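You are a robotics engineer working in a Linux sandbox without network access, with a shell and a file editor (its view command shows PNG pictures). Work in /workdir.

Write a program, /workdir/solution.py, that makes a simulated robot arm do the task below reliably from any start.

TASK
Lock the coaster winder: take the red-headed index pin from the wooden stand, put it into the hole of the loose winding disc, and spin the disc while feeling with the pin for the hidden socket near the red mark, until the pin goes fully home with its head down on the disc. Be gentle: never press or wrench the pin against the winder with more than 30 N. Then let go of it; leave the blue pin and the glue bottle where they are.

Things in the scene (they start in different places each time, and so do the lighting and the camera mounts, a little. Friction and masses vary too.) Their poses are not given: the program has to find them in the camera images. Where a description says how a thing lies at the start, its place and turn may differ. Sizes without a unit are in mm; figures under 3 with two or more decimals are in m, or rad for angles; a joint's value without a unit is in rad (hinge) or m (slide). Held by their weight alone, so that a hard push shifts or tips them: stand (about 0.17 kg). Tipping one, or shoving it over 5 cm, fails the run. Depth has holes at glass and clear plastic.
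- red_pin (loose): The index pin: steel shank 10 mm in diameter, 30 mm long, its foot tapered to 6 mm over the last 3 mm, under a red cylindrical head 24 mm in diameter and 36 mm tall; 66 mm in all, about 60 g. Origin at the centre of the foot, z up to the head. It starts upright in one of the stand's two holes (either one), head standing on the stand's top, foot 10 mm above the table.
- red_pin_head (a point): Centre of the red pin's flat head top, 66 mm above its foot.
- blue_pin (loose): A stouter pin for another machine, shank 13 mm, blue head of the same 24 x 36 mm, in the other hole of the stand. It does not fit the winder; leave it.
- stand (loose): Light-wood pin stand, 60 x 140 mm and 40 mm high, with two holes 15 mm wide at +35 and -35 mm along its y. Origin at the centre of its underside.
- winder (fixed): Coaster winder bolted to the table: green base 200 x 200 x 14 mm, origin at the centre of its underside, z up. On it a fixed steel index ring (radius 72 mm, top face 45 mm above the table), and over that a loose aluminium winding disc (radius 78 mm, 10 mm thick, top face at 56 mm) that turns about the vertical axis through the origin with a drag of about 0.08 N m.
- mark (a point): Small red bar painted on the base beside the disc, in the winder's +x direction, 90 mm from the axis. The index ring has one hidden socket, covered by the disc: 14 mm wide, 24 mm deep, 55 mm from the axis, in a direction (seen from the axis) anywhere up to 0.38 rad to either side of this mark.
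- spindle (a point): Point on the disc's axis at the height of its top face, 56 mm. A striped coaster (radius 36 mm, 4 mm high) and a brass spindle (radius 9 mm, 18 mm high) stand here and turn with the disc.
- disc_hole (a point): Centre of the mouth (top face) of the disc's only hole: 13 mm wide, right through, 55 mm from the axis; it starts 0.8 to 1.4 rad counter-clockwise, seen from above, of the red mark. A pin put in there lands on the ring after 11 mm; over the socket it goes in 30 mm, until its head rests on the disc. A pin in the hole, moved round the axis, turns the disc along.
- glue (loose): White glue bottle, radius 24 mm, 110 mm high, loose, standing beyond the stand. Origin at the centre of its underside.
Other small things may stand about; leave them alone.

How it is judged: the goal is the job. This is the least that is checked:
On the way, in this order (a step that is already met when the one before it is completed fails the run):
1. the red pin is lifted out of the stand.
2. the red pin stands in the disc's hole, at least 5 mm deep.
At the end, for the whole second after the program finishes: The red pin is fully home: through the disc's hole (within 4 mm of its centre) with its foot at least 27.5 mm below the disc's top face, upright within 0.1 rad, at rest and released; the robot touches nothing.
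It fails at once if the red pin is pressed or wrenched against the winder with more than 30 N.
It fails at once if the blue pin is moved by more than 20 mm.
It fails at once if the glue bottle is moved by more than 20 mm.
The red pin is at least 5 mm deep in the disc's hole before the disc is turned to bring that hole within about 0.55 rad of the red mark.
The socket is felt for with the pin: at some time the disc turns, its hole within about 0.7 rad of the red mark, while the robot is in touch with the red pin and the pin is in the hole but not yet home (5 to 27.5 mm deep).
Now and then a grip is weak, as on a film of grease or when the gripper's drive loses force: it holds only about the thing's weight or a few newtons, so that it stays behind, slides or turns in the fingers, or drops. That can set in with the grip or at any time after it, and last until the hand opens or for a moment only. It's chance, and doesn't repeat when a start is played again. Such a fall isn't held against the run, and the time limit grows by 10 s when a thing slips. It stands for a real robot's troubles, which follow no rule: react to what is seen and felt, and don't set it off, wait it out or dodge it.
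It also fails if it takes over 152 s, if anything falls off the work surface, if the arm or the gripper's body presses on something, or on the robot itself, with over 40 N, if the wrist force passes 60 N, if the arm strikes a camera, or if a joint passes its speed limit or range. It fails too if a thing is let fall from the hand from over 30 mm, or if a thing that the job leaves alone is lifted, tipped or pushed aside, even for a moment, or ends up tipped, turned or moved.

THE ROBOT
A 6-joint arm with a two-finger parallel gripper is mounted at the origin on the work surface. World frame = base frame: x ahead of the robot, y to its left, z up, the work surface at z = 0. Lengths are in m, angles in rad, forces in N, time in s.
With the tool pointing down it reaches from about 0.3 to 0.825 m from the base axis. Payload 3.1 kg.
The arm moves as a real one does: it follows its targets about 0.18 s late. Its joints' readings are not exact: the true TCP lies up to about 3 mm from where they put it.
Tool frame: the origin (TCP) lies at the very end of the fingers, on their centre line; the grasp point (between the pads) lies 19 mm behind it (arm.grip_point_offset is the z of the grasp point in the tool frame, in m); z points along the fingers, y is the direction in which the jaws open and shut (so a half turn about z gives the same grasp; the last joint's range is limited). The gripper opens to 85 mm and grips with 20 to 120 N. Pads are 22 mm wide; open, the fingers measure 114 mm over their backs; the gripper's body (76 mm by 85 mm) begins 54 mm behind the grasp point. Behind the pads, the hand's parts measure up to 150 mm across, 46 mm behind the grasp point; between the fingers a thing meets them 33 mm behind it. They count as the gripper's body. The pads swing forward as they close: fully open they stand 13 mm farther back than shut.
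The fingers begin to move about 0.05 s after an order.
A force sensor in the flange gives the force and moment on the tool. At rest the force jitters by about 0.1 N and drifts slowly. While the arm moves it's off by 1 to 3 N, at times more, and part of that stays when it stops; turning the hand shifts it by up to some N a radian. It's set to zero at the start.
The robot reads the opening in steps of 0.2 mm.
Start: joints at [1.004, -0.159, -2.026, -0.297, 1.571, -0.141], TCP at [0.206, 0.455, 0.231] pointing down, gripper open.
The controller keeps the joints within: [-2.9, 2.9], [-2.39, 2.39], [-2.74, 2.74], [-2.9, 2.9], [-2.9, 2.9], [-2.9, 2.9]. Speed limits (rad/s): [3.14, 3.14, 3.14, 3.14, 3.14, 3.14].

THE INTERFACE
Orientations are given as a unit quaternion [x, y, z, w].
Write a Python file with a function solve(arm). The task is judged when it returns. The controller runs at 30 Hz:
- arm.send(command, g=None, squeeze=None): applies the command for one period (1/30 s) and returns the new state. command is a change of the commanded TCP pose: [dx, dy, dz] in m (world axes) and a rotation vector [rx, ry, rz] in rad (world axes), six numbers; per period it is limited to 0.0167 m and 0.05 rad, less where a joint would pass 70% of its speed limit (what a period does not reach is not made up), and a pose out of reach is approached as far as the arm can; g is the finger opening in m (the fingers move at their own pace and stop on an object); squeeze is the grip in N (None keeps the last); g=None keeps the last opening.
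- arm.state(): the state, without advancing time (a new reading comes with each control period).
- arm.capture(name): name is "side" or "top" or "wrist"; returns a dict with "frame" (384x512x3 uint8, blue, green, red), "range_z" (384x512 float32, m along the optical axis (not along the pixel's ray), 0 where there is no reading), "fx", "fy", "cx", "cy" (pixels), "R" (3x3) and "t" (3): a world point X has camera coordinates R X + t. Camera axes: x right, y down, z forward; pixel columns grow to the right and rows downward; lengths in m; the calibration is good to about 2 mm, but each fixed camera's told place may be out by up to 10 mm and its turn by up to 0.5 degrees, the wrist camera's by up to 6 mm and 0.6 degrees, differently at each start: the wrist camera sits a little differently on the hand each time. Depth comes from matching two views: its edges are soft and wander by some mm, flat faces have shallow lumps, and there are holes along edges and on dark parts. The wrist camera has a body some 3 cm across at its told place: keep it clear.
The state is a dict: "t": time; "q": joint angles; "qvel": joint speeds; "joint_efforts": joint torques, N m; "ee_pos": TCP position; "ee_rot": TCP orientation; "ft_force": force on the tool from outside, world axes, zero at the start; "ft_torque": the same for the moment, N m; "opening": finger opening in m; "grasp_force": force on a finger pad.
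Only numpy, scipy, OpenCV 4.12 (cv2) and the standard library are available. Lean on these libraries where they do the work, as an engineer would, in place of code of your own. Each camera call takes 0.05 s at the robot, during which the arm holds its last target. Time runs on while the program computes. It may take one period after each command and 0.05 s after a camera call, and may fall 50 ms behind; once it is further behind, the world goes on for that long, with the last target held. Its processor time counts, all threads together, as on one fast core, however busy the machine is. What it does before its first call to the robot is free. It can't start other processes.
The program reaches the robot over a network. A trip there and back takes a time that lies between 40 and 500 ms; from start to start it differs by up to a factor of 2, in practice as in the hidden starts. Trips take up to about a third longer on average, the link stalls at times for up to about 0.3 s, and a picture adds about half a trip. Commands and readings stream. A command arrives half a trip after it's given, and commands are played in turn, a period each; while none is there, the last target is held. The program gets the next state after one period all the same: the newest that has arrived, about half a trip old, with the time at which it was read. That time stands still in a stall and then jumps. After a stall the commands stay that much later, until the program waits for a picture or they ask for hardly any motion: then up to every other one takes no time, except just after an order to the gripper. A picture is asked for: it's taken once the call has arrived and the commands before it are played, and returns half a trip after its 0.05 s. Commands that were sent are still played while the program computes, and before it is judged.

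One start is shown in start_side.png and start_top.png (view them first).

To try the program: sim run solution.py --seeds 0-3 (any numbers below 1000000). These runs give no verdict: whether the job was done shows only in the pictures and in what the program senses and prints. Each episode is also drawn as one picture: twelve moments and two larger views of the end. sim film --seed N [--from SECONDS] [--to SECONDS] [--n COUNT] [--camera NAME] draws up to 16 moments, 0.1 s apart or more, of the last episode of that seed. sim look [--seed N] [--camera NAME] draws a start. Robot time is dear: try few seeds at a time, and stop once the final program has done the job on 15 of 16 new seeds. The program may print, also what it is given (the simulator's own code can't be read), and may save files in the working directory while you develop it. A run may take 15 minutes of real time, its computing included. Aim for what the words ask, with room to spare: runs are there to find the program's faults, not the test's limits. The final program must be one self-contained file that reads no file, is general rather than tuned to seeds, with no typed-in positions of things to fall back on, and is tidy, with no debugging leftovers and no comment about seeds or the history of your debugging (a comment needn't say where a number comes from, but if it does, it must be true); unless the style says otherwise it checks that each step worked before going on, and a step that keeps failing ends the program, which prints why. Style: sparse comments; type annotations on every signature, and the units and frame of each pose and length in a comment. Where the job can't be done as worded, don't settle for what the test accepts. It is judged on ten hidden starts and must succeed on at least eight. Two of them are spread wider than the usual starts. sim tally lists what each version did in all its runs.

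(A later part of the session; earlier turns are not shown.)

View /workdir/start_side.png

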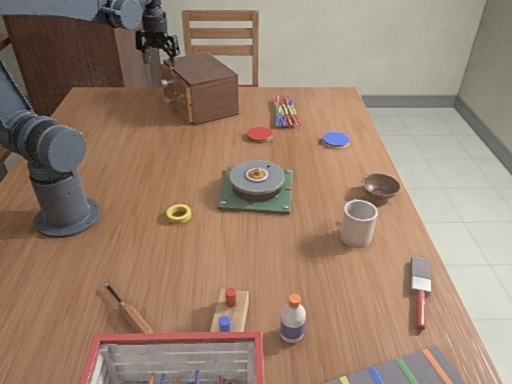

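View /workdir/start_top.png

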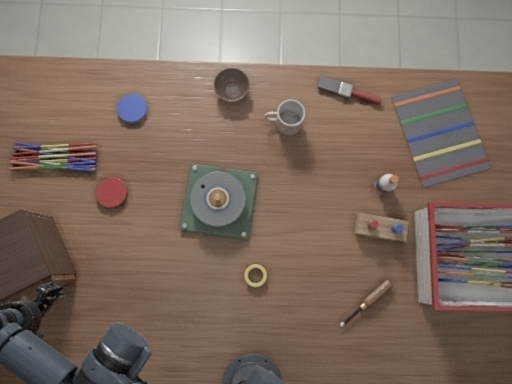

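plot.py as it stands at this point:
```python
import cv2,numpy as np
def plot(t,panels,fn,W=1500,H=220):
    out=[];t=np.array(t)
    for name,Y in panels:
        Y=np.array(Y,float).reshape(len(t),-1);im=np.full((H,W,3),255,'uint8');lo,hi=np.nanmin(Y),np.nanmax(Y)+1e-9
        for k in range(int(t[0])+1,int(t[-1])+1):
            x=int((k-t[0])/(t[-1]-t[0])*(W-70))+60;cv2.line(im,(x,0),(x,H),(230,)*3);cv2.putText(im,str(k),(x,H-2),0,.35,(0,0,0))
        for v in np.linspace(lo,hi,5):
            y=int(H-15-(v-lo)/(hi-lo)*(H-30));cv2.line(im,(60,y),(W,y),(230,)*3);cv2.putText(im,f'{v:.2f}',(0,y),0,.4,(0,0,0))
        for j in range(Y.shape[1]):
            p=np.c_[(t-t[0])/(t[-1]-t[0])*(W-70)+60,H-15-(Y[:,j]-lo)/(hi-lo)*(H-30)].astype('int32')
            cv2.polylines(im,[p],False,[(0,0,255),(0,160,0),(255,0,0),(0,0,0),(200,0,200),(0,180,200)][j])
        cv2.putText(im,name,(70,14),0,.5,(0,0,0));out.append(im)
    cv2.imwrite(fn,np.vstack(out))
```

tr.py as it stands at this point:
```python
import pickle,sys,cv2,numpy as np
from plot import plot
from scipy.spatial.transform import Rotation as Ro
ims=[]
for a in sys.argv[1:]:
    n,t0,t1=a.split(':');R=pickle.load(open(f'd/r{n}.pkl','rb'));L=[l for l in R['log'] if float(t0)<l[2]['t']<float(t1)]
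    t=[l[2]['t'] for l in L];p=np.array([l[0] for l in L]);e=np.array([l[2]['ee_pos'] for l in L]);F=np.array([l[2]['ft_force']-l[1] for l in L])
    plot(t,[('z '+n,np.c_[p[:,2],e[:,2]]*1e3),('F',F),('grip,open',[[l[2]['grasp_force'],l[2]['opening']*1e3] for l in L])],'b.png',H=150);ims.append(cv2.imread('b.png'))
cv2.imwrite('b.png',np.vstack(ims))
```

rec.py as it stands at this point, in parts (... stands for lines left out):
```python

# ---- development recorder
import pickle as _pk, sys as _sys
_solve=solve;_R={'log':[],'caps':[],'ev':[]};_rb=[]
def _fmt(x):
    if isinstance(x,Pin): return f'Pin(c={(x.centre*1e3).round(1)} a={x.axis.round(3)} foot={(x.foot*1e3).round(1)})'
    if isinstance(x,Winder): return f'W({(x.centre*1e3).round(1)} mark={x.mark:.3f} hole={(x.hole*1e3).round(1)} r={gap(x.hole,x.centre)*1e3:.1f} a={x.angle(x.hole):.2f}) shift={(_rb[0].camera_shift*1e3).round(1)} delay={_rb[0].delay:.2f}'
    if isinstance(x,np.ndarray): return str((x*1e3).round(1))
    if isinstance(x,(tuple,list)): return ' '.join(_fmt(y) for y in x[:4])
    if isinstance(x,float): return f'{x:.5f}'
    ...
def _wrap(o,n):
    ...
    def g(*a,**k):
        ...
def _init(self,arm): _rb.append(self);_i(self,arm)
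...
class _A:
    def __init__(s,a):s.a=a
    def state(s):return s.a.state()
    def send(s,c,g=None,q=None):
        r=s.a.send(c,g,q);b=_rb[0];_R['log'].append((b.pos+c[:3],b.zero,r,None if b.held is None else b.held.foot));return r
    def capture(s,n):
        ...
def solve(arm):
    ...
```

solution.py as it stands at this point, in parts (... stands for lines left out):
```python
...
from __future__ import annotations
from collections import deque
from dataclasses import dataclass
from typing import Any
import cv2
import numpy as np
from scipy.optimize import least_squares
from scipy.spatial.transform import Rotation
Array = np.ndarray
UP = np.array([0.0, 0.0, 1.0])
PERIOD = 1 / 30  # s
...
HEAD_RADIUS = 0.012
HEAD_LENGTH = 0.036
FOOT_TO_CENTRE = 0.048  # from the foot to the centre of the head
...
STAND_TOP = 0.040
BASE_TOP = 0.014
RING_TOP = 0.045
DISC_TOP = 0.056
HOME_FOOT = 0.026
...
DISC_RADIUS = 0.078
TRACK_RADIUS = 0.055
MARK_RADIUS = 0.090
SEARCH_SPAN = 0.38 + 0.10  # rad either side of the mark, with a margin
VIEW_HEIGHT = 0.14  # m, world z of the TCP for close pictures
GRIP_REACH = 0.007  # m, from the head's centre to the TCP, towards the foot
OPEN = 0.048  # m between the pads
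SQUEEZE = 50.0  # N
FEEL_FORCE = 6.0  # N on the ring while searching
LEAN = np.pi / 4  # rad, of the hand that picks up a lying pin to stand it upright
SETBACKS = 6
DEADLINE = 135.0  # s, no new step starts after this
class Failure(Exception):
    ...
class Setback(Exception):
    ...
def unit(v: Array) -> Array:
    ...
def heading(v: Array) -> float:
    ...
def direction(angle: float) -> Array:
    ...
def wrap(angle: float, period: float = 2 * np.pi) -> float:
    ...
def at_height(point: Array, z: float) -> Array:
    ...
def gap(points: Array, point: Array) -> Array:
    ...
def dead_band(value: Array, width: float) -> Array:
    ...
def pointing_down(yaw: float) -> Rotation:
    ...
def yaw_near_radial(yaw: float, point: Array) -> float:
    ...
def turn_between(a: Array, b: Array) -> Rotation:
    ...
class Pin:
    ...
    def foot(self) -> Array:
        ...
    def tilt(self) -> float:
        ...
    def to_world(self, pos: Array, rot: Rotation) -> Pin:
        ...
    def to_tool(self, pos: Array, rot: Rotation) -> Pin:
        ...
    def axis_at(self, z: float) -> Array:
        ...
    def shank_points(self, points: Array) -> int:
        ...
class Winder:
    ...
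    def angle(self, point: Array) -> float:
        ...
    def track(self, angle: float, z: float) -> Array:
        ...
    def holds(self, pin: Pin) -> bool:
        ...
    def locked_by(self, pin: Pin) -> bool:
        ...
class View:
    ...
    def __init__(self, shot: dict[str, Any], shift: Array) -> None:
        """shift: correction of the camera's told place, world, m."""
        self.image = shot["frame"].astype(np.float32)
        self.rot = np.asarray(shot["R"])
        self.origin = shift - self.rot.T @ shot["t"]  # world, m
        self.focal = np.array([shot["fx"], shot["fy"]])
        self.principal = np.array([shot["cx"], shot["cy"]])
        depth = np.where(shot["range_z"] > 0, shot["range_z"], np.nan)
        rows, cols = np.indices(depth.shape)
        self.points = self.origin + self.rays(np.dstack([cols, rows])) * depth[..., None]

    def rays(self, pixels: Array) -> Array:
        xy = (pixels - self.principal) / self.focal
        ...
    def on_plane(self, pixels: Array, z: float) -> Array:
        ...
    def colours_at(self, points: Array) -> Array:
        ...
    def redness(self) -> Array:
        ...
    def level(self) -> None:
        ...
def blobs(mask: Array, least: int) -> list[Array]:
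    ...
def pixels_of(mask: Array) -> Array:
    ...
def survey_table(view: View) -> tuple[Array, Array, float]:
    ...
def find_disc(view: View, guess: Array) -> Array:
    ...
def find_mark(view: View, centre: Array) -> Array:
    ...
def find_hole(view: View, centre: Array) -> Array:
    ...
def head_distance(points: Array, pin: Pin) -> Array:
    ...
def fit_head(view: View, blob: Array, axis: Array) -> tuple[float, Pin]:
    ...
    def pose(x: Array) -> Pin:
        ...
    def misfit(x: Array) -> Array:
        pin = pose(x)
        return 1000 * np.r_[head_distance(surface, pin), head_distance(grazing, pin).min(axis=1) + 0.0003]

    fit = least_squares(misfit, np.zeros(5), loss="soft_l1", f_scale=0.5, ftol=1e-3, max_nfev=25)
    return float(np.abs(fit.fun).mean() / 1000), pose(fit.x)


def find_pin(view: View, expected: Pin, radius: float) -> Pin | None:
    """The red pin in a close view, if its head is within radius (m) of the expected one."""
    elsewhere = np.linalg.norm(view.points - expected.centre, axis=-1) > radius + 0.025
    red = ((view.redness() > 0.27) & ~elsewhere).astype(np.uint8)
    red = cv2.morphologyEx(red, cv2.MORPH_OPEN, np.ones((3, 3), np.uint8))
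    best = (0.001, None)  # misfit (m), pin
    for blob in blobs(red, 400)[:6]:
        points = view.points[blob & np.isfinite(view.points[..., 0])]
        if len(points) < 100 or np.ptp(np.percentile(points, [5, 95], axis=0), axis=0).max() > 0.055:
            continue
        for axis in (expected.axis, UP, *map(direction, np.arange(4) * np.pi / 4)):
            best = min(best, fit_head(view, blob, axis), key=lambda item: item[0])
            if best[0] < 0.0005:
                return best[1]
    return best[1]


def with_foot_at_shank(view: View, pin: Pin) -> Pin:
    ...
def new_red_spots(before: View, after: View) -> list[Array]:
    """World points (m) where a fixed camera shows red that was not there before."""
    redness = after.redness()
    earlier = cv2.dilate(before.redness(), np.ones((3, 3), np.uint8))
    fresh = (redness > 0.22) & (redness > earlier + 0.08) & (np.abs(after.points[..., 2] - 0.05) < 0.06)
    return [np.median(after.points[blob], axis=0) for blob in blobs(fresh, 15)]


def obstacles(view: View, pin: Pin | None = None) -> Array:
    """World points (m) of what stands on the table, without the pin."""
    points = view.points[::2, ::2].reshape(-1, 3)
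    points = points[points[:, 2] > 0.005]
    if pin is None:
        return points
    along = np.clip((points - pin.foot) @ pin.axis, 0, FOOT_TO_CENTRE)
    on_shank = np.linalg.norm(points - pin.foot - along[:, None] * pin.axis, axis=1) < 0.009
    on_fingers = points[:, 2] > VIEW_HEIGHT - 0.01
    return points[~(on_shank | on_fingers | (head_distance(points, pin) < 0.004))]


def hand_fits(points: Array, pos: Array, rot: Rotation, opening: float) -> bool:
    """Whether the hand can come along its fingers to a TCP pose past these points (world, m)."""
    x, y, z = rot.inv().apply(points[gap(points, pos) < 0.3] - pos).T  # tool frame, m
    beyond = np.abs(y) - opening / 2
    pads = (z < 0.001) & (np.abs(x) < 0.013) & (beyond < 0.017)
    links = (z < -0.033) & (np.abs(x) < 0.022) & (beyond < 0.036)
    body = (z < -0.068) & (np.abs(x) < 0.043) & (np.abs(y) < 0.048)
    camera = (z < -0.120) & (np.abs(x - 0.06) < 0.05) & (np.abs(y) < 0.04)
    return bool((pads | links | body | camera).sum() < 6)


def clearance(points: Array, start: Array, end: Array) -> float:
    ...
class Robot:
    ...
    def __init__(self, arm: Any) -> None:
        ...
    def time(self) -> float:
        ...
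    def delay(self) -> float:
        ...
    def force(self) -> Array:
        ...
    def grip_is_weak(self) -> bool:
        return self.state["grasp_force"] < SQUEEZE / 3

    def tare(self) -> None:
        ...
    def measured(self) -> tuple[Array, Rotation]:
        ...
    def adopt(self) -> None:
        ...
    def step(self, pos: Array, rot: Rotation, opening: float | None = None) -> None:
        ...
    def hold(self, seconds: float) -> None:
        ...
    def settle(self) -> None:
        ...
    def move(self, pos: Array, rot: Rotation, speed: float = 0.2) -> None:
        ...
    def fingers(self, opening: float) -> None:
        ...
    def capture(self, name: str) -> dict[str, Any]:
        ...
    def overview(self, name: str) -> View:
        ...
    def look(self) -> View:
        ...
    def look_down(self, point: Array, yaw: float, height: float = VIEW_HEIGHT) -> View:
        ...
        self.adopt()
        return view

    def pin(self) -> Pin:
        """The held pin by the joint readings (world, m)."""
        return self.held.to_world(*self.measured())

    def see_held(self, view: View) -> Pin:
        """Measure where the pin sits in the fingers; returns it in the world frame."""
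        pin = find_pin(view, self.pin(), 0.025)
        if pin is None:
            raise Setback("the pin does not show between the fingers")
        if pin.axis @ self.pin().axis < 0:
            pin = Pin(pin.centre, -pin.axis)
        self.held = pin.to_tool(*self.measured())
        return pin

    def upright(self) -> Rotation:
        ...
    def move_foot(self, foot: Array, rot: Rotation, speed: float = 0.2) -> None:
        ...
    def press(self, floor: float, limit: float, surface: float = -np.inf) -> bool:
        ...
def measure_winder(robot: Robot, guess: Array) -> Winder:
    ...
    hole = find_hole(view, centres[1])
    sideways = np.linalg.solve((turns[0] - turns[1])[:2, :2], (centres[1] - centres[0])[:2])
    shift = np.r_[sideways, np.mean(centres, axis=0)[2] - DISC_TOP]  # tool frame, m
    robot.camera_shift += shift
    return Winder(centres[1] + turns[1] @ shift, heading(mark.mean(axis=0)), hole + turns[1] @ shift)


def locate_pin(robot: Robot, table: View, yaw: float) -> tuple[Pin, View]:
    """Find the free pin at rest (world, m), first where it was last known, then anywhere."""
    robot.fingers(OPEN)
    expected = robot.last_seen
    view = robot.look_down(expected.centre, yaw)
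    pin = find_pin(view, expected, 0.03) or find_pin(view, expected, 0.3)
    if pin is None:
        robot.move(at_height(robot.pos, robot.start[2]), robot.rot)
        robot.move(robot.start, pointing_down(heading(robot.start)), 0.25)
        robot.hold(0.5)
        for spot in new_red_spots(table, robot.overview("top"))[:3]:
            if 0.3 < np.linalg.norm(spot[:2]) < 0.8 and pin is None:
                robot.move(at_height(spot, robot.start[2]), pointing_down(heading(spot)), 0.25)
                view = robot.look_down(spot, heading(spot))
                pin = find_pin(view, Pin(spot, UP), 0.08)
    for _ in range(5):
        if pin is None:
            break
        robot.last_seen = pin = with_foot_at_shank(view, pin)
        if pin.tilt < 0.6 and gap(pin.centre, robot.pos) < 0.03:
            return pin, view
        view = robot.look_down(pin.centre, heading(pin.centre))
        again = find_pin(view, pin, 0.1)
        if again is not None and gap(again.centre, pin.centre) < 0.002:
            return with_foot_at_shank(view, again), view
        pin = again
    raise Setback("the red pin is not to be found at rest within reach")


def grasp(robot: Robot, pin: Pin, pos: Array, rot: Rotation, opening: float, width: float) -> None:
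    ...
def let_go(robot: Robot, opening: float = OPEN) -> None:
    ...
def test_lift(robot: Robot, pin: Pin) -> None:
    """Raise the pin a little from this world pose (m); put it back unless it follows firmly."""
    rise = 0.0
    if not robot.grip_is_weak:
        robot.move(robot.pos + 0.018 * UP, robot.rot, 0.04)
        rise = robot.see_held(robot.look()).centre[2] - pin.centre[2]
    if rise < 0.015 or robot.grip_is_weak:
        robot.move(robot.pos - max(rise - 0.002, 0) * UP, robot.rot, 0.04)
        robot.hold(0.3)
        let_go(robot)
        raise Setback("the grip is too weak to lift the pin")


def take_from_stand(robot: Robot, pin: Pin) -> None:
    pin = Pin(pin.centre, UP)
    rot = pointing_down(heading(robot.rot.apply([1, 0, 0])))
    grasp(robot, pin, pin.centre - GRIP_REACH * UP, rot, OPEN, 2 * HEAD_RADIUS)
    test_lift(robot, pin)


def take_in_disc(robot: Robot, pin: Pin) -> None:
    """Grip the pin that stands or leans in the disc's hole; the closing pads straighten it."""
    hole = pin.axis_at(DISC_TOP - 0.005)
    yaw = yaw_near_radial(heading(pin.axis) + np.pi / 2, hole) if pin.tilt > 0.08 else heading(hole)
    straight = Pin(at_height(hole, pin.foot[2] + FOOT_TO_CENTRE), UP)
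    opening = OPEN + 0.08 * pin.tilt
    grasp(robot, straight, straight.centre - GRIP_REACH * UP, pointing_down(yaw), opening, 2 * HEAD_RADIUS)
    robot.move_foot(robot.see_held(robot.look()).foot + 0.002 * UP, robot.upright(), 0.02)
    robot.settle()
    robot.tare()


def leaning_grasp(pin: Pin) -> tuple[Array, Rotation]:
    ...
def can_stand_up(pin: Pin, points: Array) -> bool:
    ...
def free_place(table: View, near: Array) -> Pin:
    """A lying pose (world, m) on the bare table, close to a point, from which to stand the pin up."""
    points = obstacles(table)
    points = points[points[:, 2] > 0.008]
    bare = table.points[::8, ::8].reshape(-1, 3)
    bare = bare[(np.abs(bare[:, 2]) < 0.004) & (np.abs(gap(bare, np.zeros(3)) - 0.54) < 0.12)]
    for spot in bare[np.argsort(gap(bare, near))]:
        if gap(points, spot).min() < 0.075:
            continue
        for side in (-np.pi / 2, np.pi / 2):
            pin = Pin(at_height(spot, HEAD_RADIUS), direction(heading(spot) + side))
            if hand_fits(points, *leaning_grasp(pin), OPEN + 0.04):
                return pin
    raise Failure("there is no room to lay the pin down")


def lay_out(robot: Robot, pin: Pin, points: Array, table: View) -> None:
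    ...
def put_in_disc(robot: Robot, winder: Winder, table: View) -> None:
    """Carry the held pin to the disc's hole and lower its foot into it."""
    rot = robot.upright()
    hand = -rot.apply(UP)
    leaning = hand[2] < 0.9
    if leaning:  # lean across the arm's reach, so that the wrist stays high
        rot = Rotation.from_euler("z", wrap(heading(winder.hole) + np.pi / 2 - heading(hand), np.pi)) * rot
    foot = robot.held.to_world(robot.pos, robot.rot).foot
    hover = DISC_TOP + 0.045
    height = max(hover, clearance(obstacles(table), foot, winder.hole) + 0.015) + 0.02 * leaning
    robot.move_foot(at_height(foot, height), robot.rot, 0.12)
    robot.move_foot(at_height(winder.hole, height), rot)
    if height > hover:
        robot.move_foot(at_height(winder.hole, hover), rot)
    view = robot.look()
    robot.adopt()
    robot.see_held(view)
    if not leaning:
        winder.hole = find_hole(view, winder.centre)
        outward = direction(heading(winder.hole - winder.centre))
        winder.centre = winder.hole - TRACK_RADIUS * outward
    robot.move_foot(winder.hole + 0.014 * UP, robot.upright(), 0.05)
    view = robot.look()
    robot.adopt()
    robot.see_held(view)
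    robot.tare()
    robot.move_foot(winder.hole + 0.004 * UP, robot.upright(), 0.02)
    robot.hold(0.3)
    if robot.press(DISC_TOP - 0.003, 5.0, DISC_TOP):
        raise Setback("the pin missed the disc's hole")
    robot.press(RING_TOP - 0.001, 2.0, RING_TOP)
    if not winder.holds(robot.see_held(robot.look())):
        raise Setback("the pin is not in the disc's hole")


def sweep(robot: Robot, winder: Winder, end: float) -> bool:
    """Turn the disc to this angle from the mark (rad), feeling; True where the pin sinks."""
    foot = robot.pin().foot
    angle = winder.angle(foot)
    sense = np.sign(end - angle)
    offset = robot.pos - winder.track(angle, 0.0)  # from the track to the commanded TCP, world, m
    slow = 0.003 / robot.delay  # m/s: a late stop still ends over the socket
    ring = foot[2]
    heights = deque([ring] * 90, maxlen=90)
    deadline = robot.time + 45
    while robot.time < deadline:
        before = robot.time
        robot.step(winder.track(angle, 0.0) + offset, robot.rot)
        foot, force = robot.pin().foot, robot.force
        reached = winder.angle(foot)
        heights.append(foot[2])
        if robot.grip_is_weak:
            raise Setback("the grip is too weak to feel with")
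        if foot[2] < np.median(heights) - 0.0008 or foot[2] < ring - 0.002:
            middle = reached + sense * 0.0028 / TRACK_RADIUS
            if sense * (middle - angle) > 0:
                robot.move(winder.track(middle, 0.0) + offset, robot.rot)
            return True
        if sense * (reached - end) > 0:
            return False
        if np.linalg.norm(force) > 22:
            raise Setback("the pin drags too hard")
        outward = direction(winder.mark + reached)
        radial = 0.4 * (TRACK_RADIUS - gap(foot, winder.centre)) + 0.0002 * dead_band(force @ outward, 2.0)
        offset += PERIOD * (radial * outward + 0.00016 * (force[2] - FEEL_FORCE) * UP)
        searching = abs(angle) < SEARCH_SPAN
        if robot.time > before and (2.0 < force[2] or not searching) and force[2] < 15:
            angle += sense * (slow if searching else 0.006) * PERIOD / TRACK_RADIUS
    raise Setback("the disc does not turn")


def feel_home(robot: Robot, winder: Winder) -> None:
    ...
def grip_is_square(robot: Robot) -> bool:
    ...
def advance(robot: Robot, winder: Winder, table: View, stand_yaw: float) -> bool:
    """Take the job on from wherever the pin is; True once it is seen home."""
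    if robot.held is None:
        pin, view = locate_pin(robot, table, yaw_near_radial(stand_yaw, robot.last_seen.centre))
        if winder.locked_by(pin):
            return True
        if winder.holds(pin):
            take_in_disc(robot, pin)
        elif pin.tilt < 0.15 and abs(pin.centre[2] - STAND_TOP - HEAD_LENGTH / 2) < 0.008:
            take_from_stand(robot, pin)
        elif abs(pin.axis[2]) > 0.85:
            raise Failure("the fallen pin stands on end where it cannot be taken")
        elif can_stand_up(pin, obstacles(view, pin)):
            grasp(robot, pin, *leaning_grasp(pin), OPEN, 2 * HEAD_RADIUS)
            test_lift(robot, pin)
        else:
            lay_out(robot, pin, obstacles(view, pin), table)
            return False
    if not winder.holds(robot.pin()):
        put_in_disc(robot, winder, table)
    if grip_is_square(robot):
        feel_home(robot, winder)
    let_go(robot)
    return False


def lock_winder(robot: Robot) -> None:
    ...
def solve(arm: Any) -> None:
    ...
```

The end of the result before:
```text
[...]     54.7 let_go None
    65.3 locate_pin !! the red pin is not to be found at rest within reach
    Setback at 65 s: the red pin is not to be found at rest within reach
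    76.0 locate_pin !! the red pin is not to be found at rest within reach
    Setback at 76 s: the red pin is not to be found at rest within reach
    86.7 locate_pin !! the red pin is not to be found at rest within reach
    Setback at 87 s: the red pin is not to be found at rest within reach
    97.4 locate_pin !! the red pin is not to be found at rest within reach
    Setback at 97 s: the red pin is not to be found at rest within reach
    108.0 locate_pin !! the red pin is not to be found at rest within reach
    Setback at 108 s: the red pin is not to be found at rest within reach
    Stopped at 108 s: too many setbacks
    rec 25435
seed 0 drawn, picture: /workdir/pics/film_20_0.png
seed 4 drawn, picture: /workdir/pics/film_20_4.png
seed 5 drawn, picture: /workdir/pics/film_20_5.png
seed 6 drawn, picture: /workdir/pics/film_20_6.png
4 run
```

```bash
cd /workdir; cat > tr.py <<'E'
import pickle,sys,cv2,numpy as np
from plot import plot
from scipy.spatial.transform import Rotation as Ro
ims=[]
for a in sys.argv[1:]:
    n,t0,t1=a.split(':');R=pickle.load(open(f'd/r{n}.pkl','rb'));L=[l for l in R['log'] if float(t0)<l[2]['t']<float(t1)]
    t=[l[2]['t'] for l in L];p=np.array([l[0] for l in L]);e=np.array([l[2]['ee_pos'] for l in L]);F=np.array([l[2]['ft_force']-l[1] for l in L]);T=np.array([l[2]['joint_efforts'] for l in L])
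    plot(t,[('z '+n,np.c_[p[:,2],e[:,2]]*1e3),('F',F),('T',(T-T[0])[:,:4])],'b.png',H=130);ims.append(cv2.imread('b.png'))
cv2.imwrite('b.png',np.vstack(ims))
E
python3 tr.py 25435:35:51 09645:35:53 01227:33:52 02567:35:53
cat > cs.py <<'E'
import pickle,sys,cv2,numpy as np
R=pickle.load(open(f'd/r{sys.argv[1]}.pkl','rb'));im=[]
for i,(n,c,s,sh) in enumerate(R['caps']):
    if float(sys.argv[2])<s['t']<float(sys.argv[3]):
        f=c['frame'].copy();cv2.putText(f,f"{i} {s['t']:.1f}",(5,20),0,.6,(0,255,255),2);im.append(f)
im=im[:9];im+=[im[0]*0]*(-len(im)%3)
cv2.imwrite('a.png',np.vstack([np.hstack(im[i:i+3]) for i in range(0,len(im),3)]))
E
python3 cs.py 25435 52 66
```

View /workdir/b.png

View /workdir/a.png

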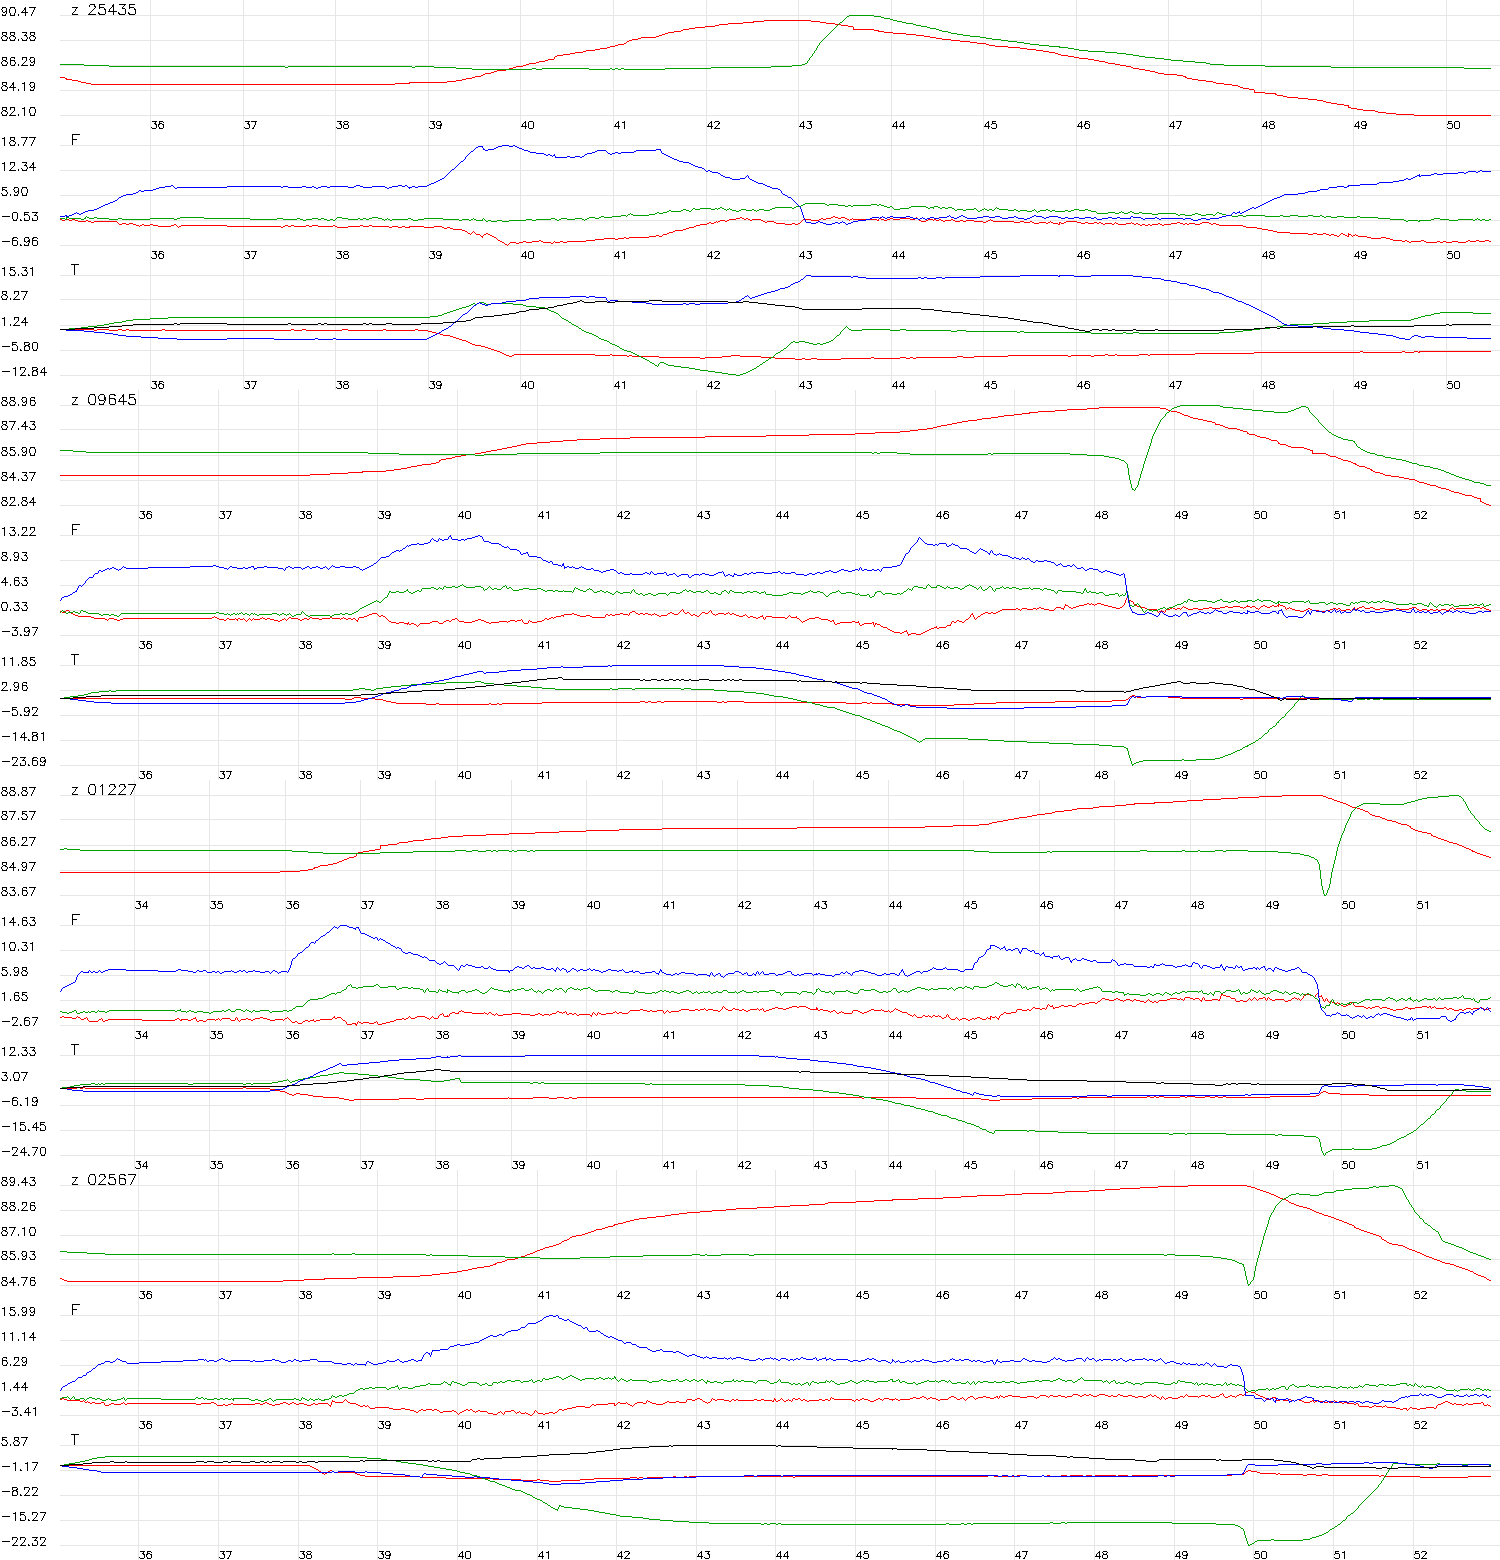

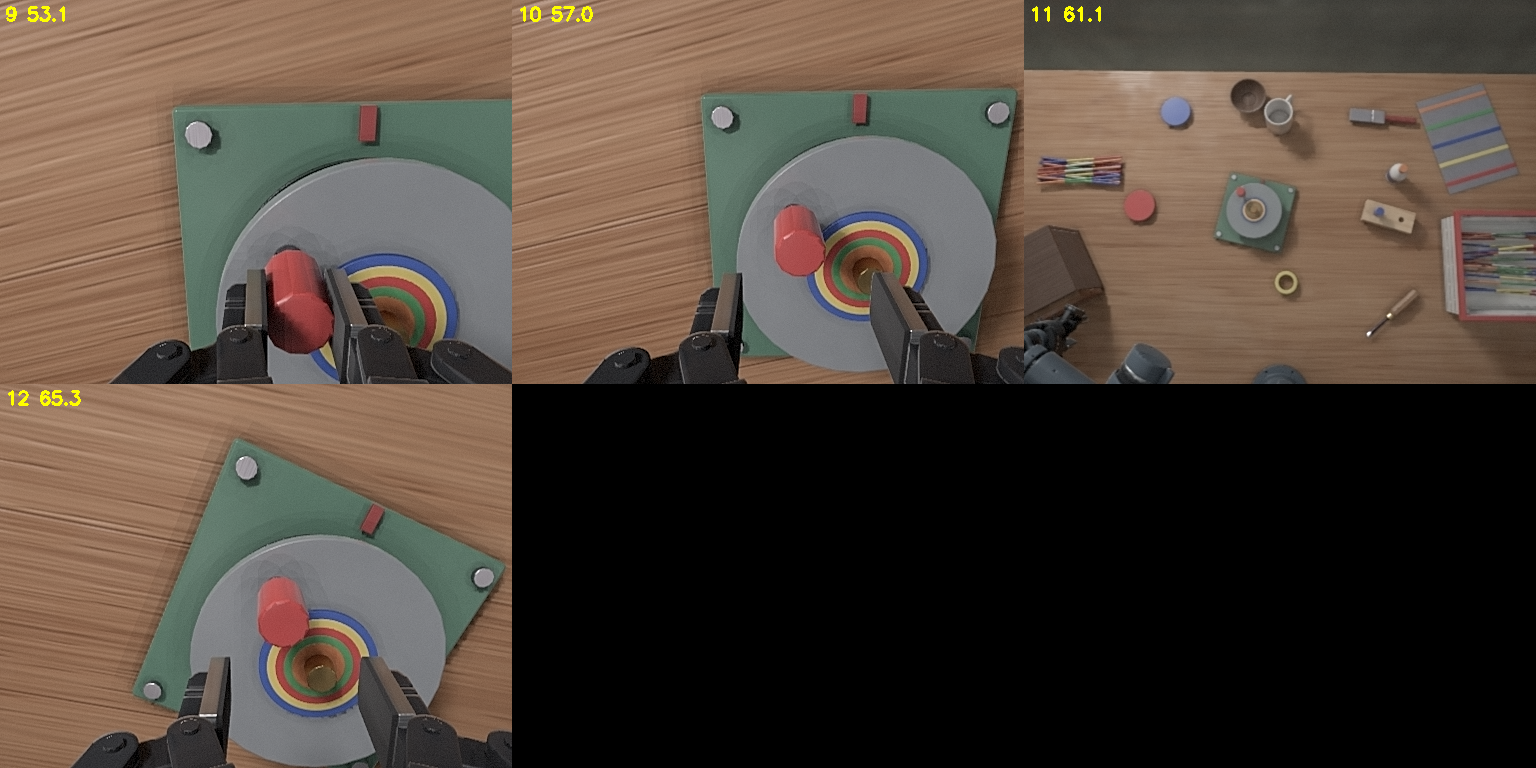

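```bash
cd /workdir; python3 - <<'E'
s=open('solution.py').read()
def rep(a,b):
    global s
    assert s.count(a)==1,a
    s=s.replace(a,b)
rep('''        self.points = self.origin + self.rays(np.dstack([cols, rows])) * depth[..., None]
''','''        self.points = self.origin + self.rays(np.dstack([cols, rows])) * depth[..., None]
        filled = cv2.medianBlur(np.asarray(shot["range_z"], np.float32), 3)
        self.edges = cv2.morphologyEx(filled, cv2.MORPH_GRADIENT, np.ones((3, 3), np.uint8)) > 0.008
''')
rep('''    red = ((view.redness() > 0.27) & ~elsewhere).astype(np.uint8)
    red = cv2.morphologyEx(red, cv2.MORPH_OPEN, np.ones((3, 3), np.uint8))
    best = (0.001, None)  # misfit (m), pin
    for blob in blobs(red, 400)[:6]:
''','''    red = ((view.redness() > 0.27) & ~elsewhere & ~on_coaster).astype(np.uint8)
    red = cv2.morphologyEx(red, cv2.MORPH_OPEN, np.ones((3, 3), np.uint8)) > 0
    best = (0.001, None)  # misfit (m), pin
    for core in blobs(red & ~view.edges, 300)[:6]:  # depth steps part the head from red things behind it
        blob = red & (cv2.dilate(core.astype(np.uint8), np.ones((7, 7), np.uint8)) > 0)
''')
rep('''def find_pin(view: View, expected: Pin, radius: float) -> Pin | None:
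    """The red pin in a close view, if its head is within radius (m) of the expected one."""
''','''def find_pin(view: View, expected: Pin, radius: float, winder: Winder) -> Pin | None:
    """The red pin in a close view, if its head is within radius (m) of the expected one."""
    on_coaster = (gap(view.points, winder.centre) < 0.033) & (view.points[..., 2] < DISC_TOP + 0.007)
''')
rep("def see_held(self, view: View) -> Pin:","def see_held(self, view: View, winder: Winder) -> Pin:")
rep("find_pin(view, self.pin(), 0.025)","find_pin(view, self.pin(), 0.025, winder)")
rep("find_pin(view, expected, 0.03) or find_pin(view, expected, 0.3)","find_pin(view, expected, 0.03, winder) or find_pin(view, expected, 0.3, winder)")
rep("Pin(spot, UP), 0.08)","Pin(spot, UP), 0.08, winder)")
rep("find_pin(view, pin, 0.1)","find_pin(view, pin, 0.1, winder)")
s=s.replace("see_held(robot.look())","see_held(robot.look(), winder)").replace("robot.see_held(view)","robot.see_held(view, winder)")
for f in("locate_pin","test_lift","take_from_stand","take_in_disc","lay_out"):
    s=s.replace(f"{f}(robot: Robot, ",f"{f}(robot: Robot, winder: Winder, ").replace(f"{f}(robot, ",f"{f}(robot, winder, ")
rep('''        heights.append(foot[2])
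''','''        if force[2] > 3.0:
            heights.append(min(foot[2], ring + 0.0005))
''')
rep('''    slow = 0.003''','''    offset[2] = robot.state["ee_pos"][2] + 0.0005  # the joints' friction presses on once the arm moves
    slow = 0.003''')
rep('''        elif can_stand_up(pin, obstacles(view, pin)):
''','''        elif can_stand_up(pin, obstacles(view, pin)):
            # The fall may have turned the disc, and the leaning hand will not see into its hole.
            winder.hole = find_hole(robot.look_down(winder.hole, heading(winder.hole)), winder.centre)
''')
rep("    for _ in range(5):\n        if pin is None:","    for _ in range(5):  # a fallen pin may still roll\n        if pin is None:")
open('solution.py','w').write(s)
r=open('rec.py').read()
r=r.replace("""        r=s.a.send(c,g,q);b=_rb[0];""","""        b=_rb[0]
        if _DROP is not None and b.held is not None and not hasattr(s,'n') and _DROP(b,_R): s.n=0;print(f'{b.time:.1f} INJECT drop at',b.pos.round(3))
        if hasattr(s,'n'):
            s.n+=1
            if s.n==1:g=.027
            if s.n==10:g=0.
        r=s.a.send(c,g,q);""")
r=r.replace("_solve=solve;","_DROP=None\n_solve=solve;")
open('rec.py','w').write(r)
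E
cat > go.sh <<'E'
cat solution.py rec.py > dev.py; [ -n "$2" ] && echo "_DROP=lambda b,R: $2" >> dev.py; sim run dev.py --seeds $1 | sed 's/<program.View.*//' > out.txt; grep -v -e ' press ' -e drawn out.txt | cut -c1-210; grep drawn out.txt
E
cat > t2.py <<'E'
import pickle,time,numpy as np
from solution import *
np.set_printoptions(precision=4,suppress=True)
R=pickle.load(open('d/r25435.pkl','rb'));w=Winder(np.array([.5048,.0745,.056]),0,None)
for i in range(3,13):
    n,c,s,sh=R['caps'][i]
    if n=='top':continue
    v=View(c,Rotation.from_quat(s['ee_rot']).apply(sh));t=time.time();print(i,find_pin(v,Pin(s['ee_pos'],UP),.3,w),time.time()-t)
E
python3 t2.py; bash go.sh 6,7 "b.pos[2]>.13 and b.pos[1]>-.08"
```

```text
3 Pin(centre=array([ 0.4833, -0.3435,  0.0579]), axis=array([0.0459, 0.0013, 0.9989])) 0.06807661056518555
4 Pin(centre=array([ 0.4838, -0.3442,  0.0754]), axis=array([ 0.02  , -0.0049,  0.9998])) 0.018428802490234375
5 Pin(centre=array([0.5258, 0.1262, 0.149 ]), axis=array([-0.0184,  0.0175,  0.9997])) 0.02118992805480957
6 Pin(centre=array([0.5263, 0.1257, 0.1181]), axis=array([ 0.0166, -0.0195,  0.9997])) 0.019540786743164062
7 Pin(centre=array([0.5273, 0.1255, 0.0928]), axis=array([-0.0051, -0.0009,  1.    ])) 0.021886587142944336
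8 Pin(centre=array([0.5495, 0.1087, 0.0928]), axis=array([ 0.0124, -0.0076,  0.9999])) 0.023306846618652344
9 Pin(centre=array([0.5494, 0.1087, 0.0929]), axis=array([0.0151, 0.0185, 0.9997])) 0.022686481475830078
10 Pin(centre=array([0.5495, 0.1084, 0.093 ]), axis=array([ 0.0182, -0.0181,  0.9997])) 0.022478342056274414
12 Pin(centre=array([0.5496, 0.1084, 0.0929]), axis=array([0.0283, 0.0027, 0.9996])) 0.02027416229248047
seed 6: ran (45.26 s, 0.7 s of it while the program computed)
  peaks (forces smoothed over 0.04 s; joint_speed as a share of its limit): {'wrist_N': 3.13, 'joint_speed': 0.4}
  printed:
    8.9 find_hole [525.2 125.5  59.9]
    8.9 measure_winder W([504.8  74.5  56. ] mark=-0.235 hole=[525.8 126.7  56. ] r=56.3 a=1.42) shift=[-0.2 -1.4  3.8] delay=0.80
    12.8 locate_pin Pin(c=[ 483.5 -343.3   57.9] a=[ 0.031 -0.028  0.999] foot=[ 482.  -341.9   10. ]) 
    16.6 grasp None
    18.6 see_held Pin(c=[ 484.2 -344.1   75.8] a=[0.006 0.008 1.   ] foot=[ 484.  -344.5   27.8]) held Pin(c=[ 1.   0.6 -6.9] a=[ 0.004 -0.009 -1.   ] foot=[ 0.8  1.1 41.1]) gf=21
    20.6 INJECT drop at [ 0.507 -0.071  0.142]
    Setback at 22 s: the pin has left the fingers
    26.5 locate_pin Pin(c=[491.9 -61.   11.7] a=[ 0.347  0.938 -0.018] foot=[ 475.2 -106.    12.6]) 
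    Setback at 27 s: the fingers have no room around the fallen pin
    30.8 locate_pin Pin(c=[491.8 -61.1  11.8] a=[ 0.359  0.933 -0.012] foot=[ 474.6 -105.9   12.3]) 
    Setback at 31 s: the fingers have no room around the fallen pin
    35.0 locate_pin Pin(c=[491.9 -61.1  11.7] a=[ 0.355  0.935 -0.008] foot=[ 474.8 -105.9   12.1]) 
    Setback at 35 s: the fingers have no room around the fallen pin
    39.4 locate_pin Pin(c=[491.9 -61.   11.7] a=[ 0.364  0.932 -0.007] foot=[ 474.5 -105.7   12.1]) 
    Setback at 39 s: the fingers have no room around the fallen pin
    43.6 locate_pin Pin(c=[491.9 -61.   11.7] a=[ 0.355  0.935 -0.004] foot=[ 474.9 -105.9   11.9]) 
    Setback at 44 s: the fingers have no room around the fallen pin
    Stopped at 44 s: too many setbacks
    rec 25435
seed 7: ran (48.48 s, 0.81 s of it while the program computed)
  peaks (forces smoothed over 0.04 s; joint_speed as a share of its limit): {'wrist_N': 3.63, 'joint_speed': 0.4}
  printed:
    8.8 find_hole [519.8 187.9  57.1]
    8.8 measure_winder W([474.4 154.5  56. ] mark=-0.381 hole=[519.5 186.3  56. ] r=55.1 a=1.00) shift=[0.2 1.6 1.1] delay=0.90
    12.5 locate_pin Pin(c=[ 387.7 -206.7   58.2] a=[ 0.037 -0.002  0.999] foot=[ 385.9 -206.6   10.2]) 
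    16.4 grasp None
    18.4 let_go None
    Setback at 18 s: the grip is too weak to lift the pin
    21.1 locate_pin Pin(c=[ 387.6 -207.1   58.2] a=[0.04  0.003 0.999] foot=[ 385.7 -207.2   10.2]) 
    24.9 grasp None
    27.0 see_held Pin(c=[ 388.8 -206.8   75.6] a=[0.016 0.001 1.   ] foot=[ 388.  -206.8   27.6]) held Pin(c=[ 0.9  0.1 -6.4] a=[ 0.017 -0.002 -1.   ] foot=[ 0.1  0.1 41.6]) gf=50
    28.5 INJECT drop at [ 0.432 -0.073  0.143]
    Setback at 30 s: the pin has left the fingers
    34.4 locate_pin Pin(c=[448.7  17.5  11.9] a=[0.199 0.98  0.007] foot=[439.2 -29.5  11.6]) 
    Setback at 34 s: the fingers have no room around the fallen pin
    38.5 locate_pin Pin(c=[448.8  17.7  11.9] a=[ 0.214  0.977 -0.007] foot=[438.5 -29.2  12.2]) 
    Setback at 38 s: the fingers have no room around the fallen pin
    42.6 locate_pin Pin(c=[448.7  17.6  11.8] a=[ 0.201  0.979 -0.01 ] foot=[439.1 -29.4  12.3]) 
    Setback at 43 s: the fingers have no room around the fallen pin
    46.7 locate_pin Pin(c=[448.8  17.8  11.8] a=[ 0.199  0.98  -0.002] foot=[439.2 -29.2  11.9]) 
    Setback at 47 s: the fingers have no room around the fallen pin
    Stopped at 47 s: too many setbacks
    rec 06855
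2 run
seed 6 drawn, picture: /workdir/pics/film_22_6.png
seed 7 drawn, picture: /workdir/pics/film_22_7.png
```

```bash
cd /workdir; cat > t3.py <<'E'
import pickle,time,sys,numpy as np
from solution import *
np.set_printoptions(precision=4,suppress=True)
ims=[]
for a in sys.argv[1:]:
    nm,i=a.split(':')
    R=pickle.load(open(f'd/r{nm}.pkl','rb'));w=Winder(np.array([.5048,.745,.056]),0,None)
    n,c,s,sh=R['caps'][int(i)]
    v=View(c,Rotation.from_quat(s['ee_rot']).apply(sh));p=with_foot_at_shank(v,find_pin(v,Pin(s['ee_pos']*[1,1,0],UP),.1,w));o=obstacles(v,p)
    near=o[gap(o,p.centre)<.05];print(p,len(near),np.percentile(near[:,2],[0,10,50,90,100]))
    f=c['frame'].copy();l=(o-v.origin)@v.rot.T;px=(l[:,:2]/l[:,2:]*v.focal+v.principal).round().astype(int);f[px[:,1],px[:,0]]=(0,255,0);ims.append(f)
cv2.imwrite('a.png',cv2.resize(np.hstack(ims),None,fx=1.5,fy=1.5))
E
python3 t3.py 25435:-1 06855:-1; python3 tr.py 25435:16:23
```

View /workdir/a.png

```text
Pin(centre=array([ 0.4919, -0.0611,  0.0117]), axis=array([ 0.3567,  0.9342, -0.0034])) 435 [0.0051 0.0121 0.014  0.0151 0.13  ]
Pin(centre=array([0.4488, 0.0177, 0.0118]), axis=array([ 0.1976,  0.9803, -0.0013])) 375 [0.0053 0.0114 0.0137 0.0147 0.1286]
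```

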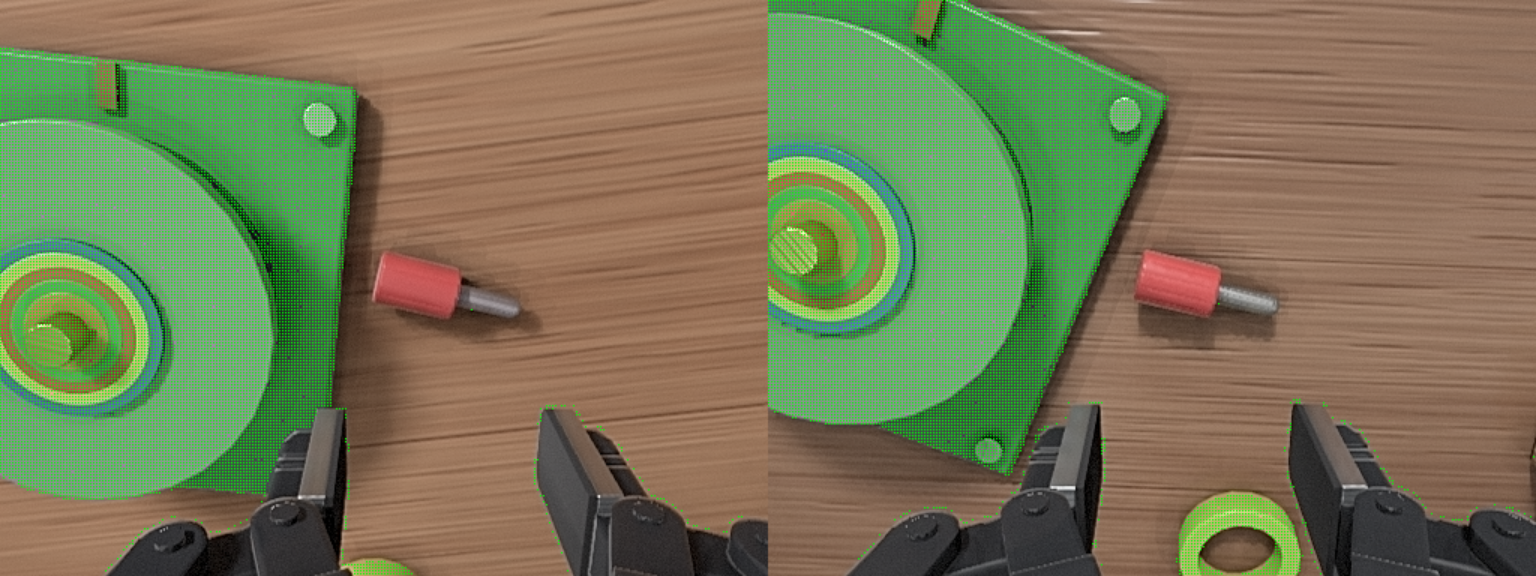

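```bash
cd /workdir; python3 - <<'E'
s=open('solution.py').read()
def rep(a,b):
    global s
    assert s.count(a)==1,a
    s=s.replace(a,b)
a=s.index("def obstacles(");b=s.index("def hand_fits")
s=s[:a]+'''def obstacles(view: View) -> Array:
    """World points (m) of what stands on the table."""
    points = view.points[::2, ::2].reshape(-1, 3)
    return points[points[:, 2] > 0.008]


def neighbours(view: View, pin: Pin) -> Array:
    """World points (m) of the things around the pin in a wrist view, without the fingers."""
    fingers = cv2.dilate((view.points[..., 2] > VIEW_HEIGHT).astype(np.uint8), np.ones((15, 15), np.uint8))
    points = view.points[::2, ::2][(fingers[::2, ::2] == 0) & (view.points[::2, ::2, 2] > 0.004)]
    along = np.clip((points - pin.foot) @ pin.axis, 0, FOOT_TO_CENTRE)
    under_shank = gap(points - along[:, None] * pin.axis, pin.foot) < 0.008
    return points[~under_shank & (head_distance(points, pin) > 0.004)]


'''+s[b:]
s=s.replace("obstacles(view, pin)","neighbours(view, pin)")
rep("    points = points[points[:, 2] > 0.008]\n    bare","    bare")
rep("< SQUEEZE / 3","< 0.6 * SQUEEZE")
open('solution.py','w').write(s)
E
sed -i 's/obstacles(v,p)/neighbours(v,p)/' t3.py; python3 t3.py 25435:-1 06855:-1
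python3 -c "
import pickle
R=pickle.load(open('d/r25435.pkl','rb'));print([(round(l[2]['t'],1),round(l[2]['grasp_force'])) for l in R['log'] if 16<l[2]['t']<22][::3])"
bash go.sh 6,7 "b.pos[2]>.13 and b.pos[1]>-.08"
```

```text
Pin(centre=array([ 0.4919, -0.0611,  0.0117]), axis=array([ 0.3567,  0.9342, -0.0034])) 425 [0.004  0.0116 0.0139 0.0149 0.0165]
Pin(centre=array([0.4488, 0.0177, 0.0118]), axis=array([ 0.1976,  0.9803, -0.0013])) 368 [0.0041 0.0111 0.0136 0.0145 0.0156]
[(16.0, 50), (16.1, 50), (16.3, 50), (16.4, 50), (16.5, 50), (16.6, 50), (16.6, 50), (16.7, 50), (16.8, 22), (16.9, 21), (17.0, 21), (17.1, 21), (17.3, 21), (17.4, 21), (17.4, 21), (17.5, 21), (17.7, 21), (17.8, 21), (18.7, 21), (18.9, 21), (18.9, 21), (19.0, 21), (19.2, 21), (19.3, 21), (19.3, 21), (19.4, 21), (19.5, 21), (19.6, 21), (19.7, 21), (19.8, 21), (19.9, 21), (20.0, 21), (20.1, 21), (20.1, 21), (20.4, 21), (20.5, 21), (20.5, 21), (20.6, 21), (20.8, 21), (20.9, 21), (20.9, 21), (21.0, 21), (21.1, 21), (21.2, 21), (21.4, 0), (21.5, 0), (21.6, 0), (21.7, 0), (21.8, 0), (21.8, 0), (21.9, 0)]
seed 6: ran (117.55 s, 3.18 s of it while the program computed)
  peaks (forces smoothed over 0.04 s; joint_speed as a share of its limit): {'wrist_N': 4.73, 'joint_speed': 0.58}
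  printed:
    8.9 find_hole [525.2 125.5  59.9]
    8.9 measure_winder W([504.8  74.5  56. ] mark=-0.235 hole=[525.8 126.7  56. ] r=56.3 a=1.42) shift=[-0.2 -1.4  3.8] delay=0.80
    12.8 locate_pin Pin(c=[ 483.4 -343.7   57.9] a=[ 0.051 -0.004  0.999] foot=[ 480.9 -343.5    9.9]) 
    16.5 grasp None
    18.6 see_held Pin(c=[ 483.7 -344.6   75.4] a=[0.025 0.003 1.   ] foot=[ 482.5 -344.7   27.4]) held Pin(c=[ 0.5  0.8 -6.5] a=[ 0.024 -0.009 -1.   ] foot=[-0.6  1.2 41.5]) gf=50
    20.5 INJECT drop at [ 0.508 -0.072  0.143]
    Setback at 22 s: the pin has left the fingers
    26.5 locate_pin Pin(c=[499.2 -56.6  11.8] a=[-0.232 -0.972 -0.02 ] foot=[510.4 -10.   12.7]) 
    29.2 find_hole [526.5 124.9  56.2]
    36.9 grasp None
    38.9 see_held Pin(c=[499.9 -55.1  28.8] a=[-0.22  -0.975  0.007] foot=[510.5  -8.3  28.5]) held Pin(c=[-5.2  0.4 -3.9] a=[-0.702  0.013 -0.712] foot=[28.4 -0.2 30.3]) gf=50
    44.0 see_held Pin(c=[526.6 125.3 148.9] a=[-0.002 -0.008  1.   ] foot=[526.7 125.6 100.9]) held Pin(c=[-4.9  0.5 -4. ] a=[-0.707  0.009 -0.707] foot=[29.   0.1 29.9]) gf=50
    46.4 see_held Pin(c=[526.8 124.3 118.3] a=[ 0.008 -0.002  1.   ] foot=[526.4 124.4  70.3]) held Pin(c=[-5.5  0.6 -3.6] a=[-0.71   0.017 -0.704] foot=[28.6 -0.2 30.2]) gf=50
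    57.8 see_held Pin(c=[526.3 125.6  90.6] a=[-0.006  0.     1.   ] foot=[526.6 125.6  42.6]) held Pin(c=[-4.9  0.6 -4. ] a=[-0.709  0.011 -0.705] foot=[29.1  0.  29.9]) gf=50
    59.5 let_go None
    72.5 locate_pin !! the red pin is not to be found at rest within reach
    Setback at 73 s: the red pin is not to be found at rest within reach
    83.4 locate_pin !! the red pin is not to be found at rest within reach
    Setback at 83 s: the red pin is not to be found at rest within reach
    94.1 locate_pin !! the red pin is not to be found at rest within reach
    Setback at 94 s: the red pin is not to be found at rest within reach
    104.8 locate_pin !! the red pin is not to be found at rest within reach
    Setback at 105 s: the red pin is not to be found at rest within reach
    115.7 locate_pin !! the red pin is not to be found at rest within reach
    Setback at 116 s: the red pin is not to be found at rest within reach
    Stopped at 116 s: too many setbacks
    rec 25435
seed 7: ran (132.02 s, 1.12 s of it while the program computed)
  peaks (forces smoothed over 0.04 s; joint_speed as a share of its limit): {'wrist_N': 15.88, 'joint_speed': 0.63}
  printed:
    8.8 find_hole [519.8 187.9  57.1]
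    8.8 measure_winder W([474.4 154.5  56. ] mark=-0.381 hole=[519.5 186.3  56. ] r=55.1 a=1.00) shift=[0.2 1.6 1.1] delay=0.90
    12.5 locate_pin Pin(c=[ 387.7 -207.1   58.2] a=[0.033 0.008 0.999] foot=[ 386.1 -207.5   10.2]) 
    16.4 grasp None
    18.4 see_held Pin(c=[ 388.5 -207.2   75.7] a=[ 0.035 -0.007  0.999] foot=[ 386.8 -206.9   27.7]) held Pin(c=[ 0.8  0.1 -6.5] a=[ 0.036  0.006 -0.999] foot=[-1.  -0.2 41.5]) gf=50
    20.0 INJECT drop at [ 0.432 -0.073  0.142]
    Setback at 21 s: the pin has left the fingers
    25.8 locate_pin Pin(c=[ 4.464e+02 -1.000e-01  1.190e+01] a=[0.16  0.987 0.001] foot=[438.7 -47.5  11.8]) 
    25.8 free_place Pin(c=[440.8 -21.9  12. ] a=[-0.05  -0.999  0.   ] foot=[443.2  26.1  12. ])
    33.0 grasp None
    35.2 see_held Pin(c=[446.5   1.7  55.5] a=[ 0.157  0.988 -0.008] foot=[439.  -45.7  55.9]) held Pin(c=[ 1.6 -0.1 -5.5] a=[ 1.    -0.003  0.007] foot=[-46.4   0.1  -5.9]) gf=18
    47.7 let_go None
    54.4 locate_pin Pin(c=[440.2 -21.5  12. ] a=[-0.052 -0.999  0.012] foot=[442.7  26.4  11.4]) 
    57.3 find_hole [519.6 185.1  56.5]
    65.2 grasp None
    67.2 see_held Pin(c=[440.4 -19.5  29.6] a=[-0.045 -0.999 -0.003] foot=[442.6  28.4  29.8]) held Pin(c=[-4.5  0.1 -4. ] a=[-0.709  0.007 -0.705] foot=[29.5 -0.2 29.8]) gf=50
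    72.2 see_held Pin(c=[519.5 185.1 149.6] a=[-0.01   0.004  1.   ] foot=[520.  184.9 101.6]) held Pin(c=[-4.9  0.1 -4.4] a=[-0.704 -0.001 -0.71 ] foot=[28.9  0.1 29.6]) gf=50
    74.7 see_held Pin(c=[519.7 185.2 118.1] a=[0.012 0.015 1.   ] foot=[519.1 184.5  70.1]) held Pin(c=[-4.6  0.2 -4.2] a=[-0.697  0.015 -0.717] foot=[28.8 -0.6 30.2]) gf=50
    86.8 see_held Pin(c=[520.2 184.9  91.7] a=[-0.015 -0.02   1.   ] foot=[520.9 185.9  43.8]) held Pin(c=[-4.5  0.  -4.1] a=[-0.709 -0.003 -0.705] foot=[29.6  0.2 29.8]) gf=50
    88.6 let_go None
    93.2 locate_pin Pin(c=[520.3 184.7  92.9] a=[ 0.017 -0.008  1.   ] foot=[519.5 185.1  44.9]) 
    98.2 grasp None
    99.8 see_held Pin(c=[520.9 185.4  92.9] a=[0.01  0.022 1.   ] foot=[520.4 184.4  44.9]) held Pin(c=[ 1.1  0.3 -6.7] a=[ 0.018 -0.017 -1.   ] foot=[ 0.2  1.1 41.3]) gf=51
    115.7 sweep True foot=[528.1 152.6  43.2] F=[0.5 3.2 0.3] ang=0.346
    120.0 see_held Pin(c=[527.9 146.2  88. ] a=[-0.015 -0.015  1.   ] foot=[528.6 146.9  40. ]) held Pin(c=[ 1.2  0.2 -6.7] a=[-0.001 -0.009 -1.   ] foot=[ 1.3  0.7 41.3]) gf=50
    127.7 let_go None
    130.3 locate_pin Pin(c=[529.4 148.3  73.9] a=[0.043 0.014 0.999] foot=[527.3 147.6  25.9]) 
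    The pin is home after 130 s
    rec 06855
2 run
seed 6 drawn, picture: /workdir/pics/film_24_6.png
seed 7 drawn, picture: /workdir/pics/film_24_7.png
```

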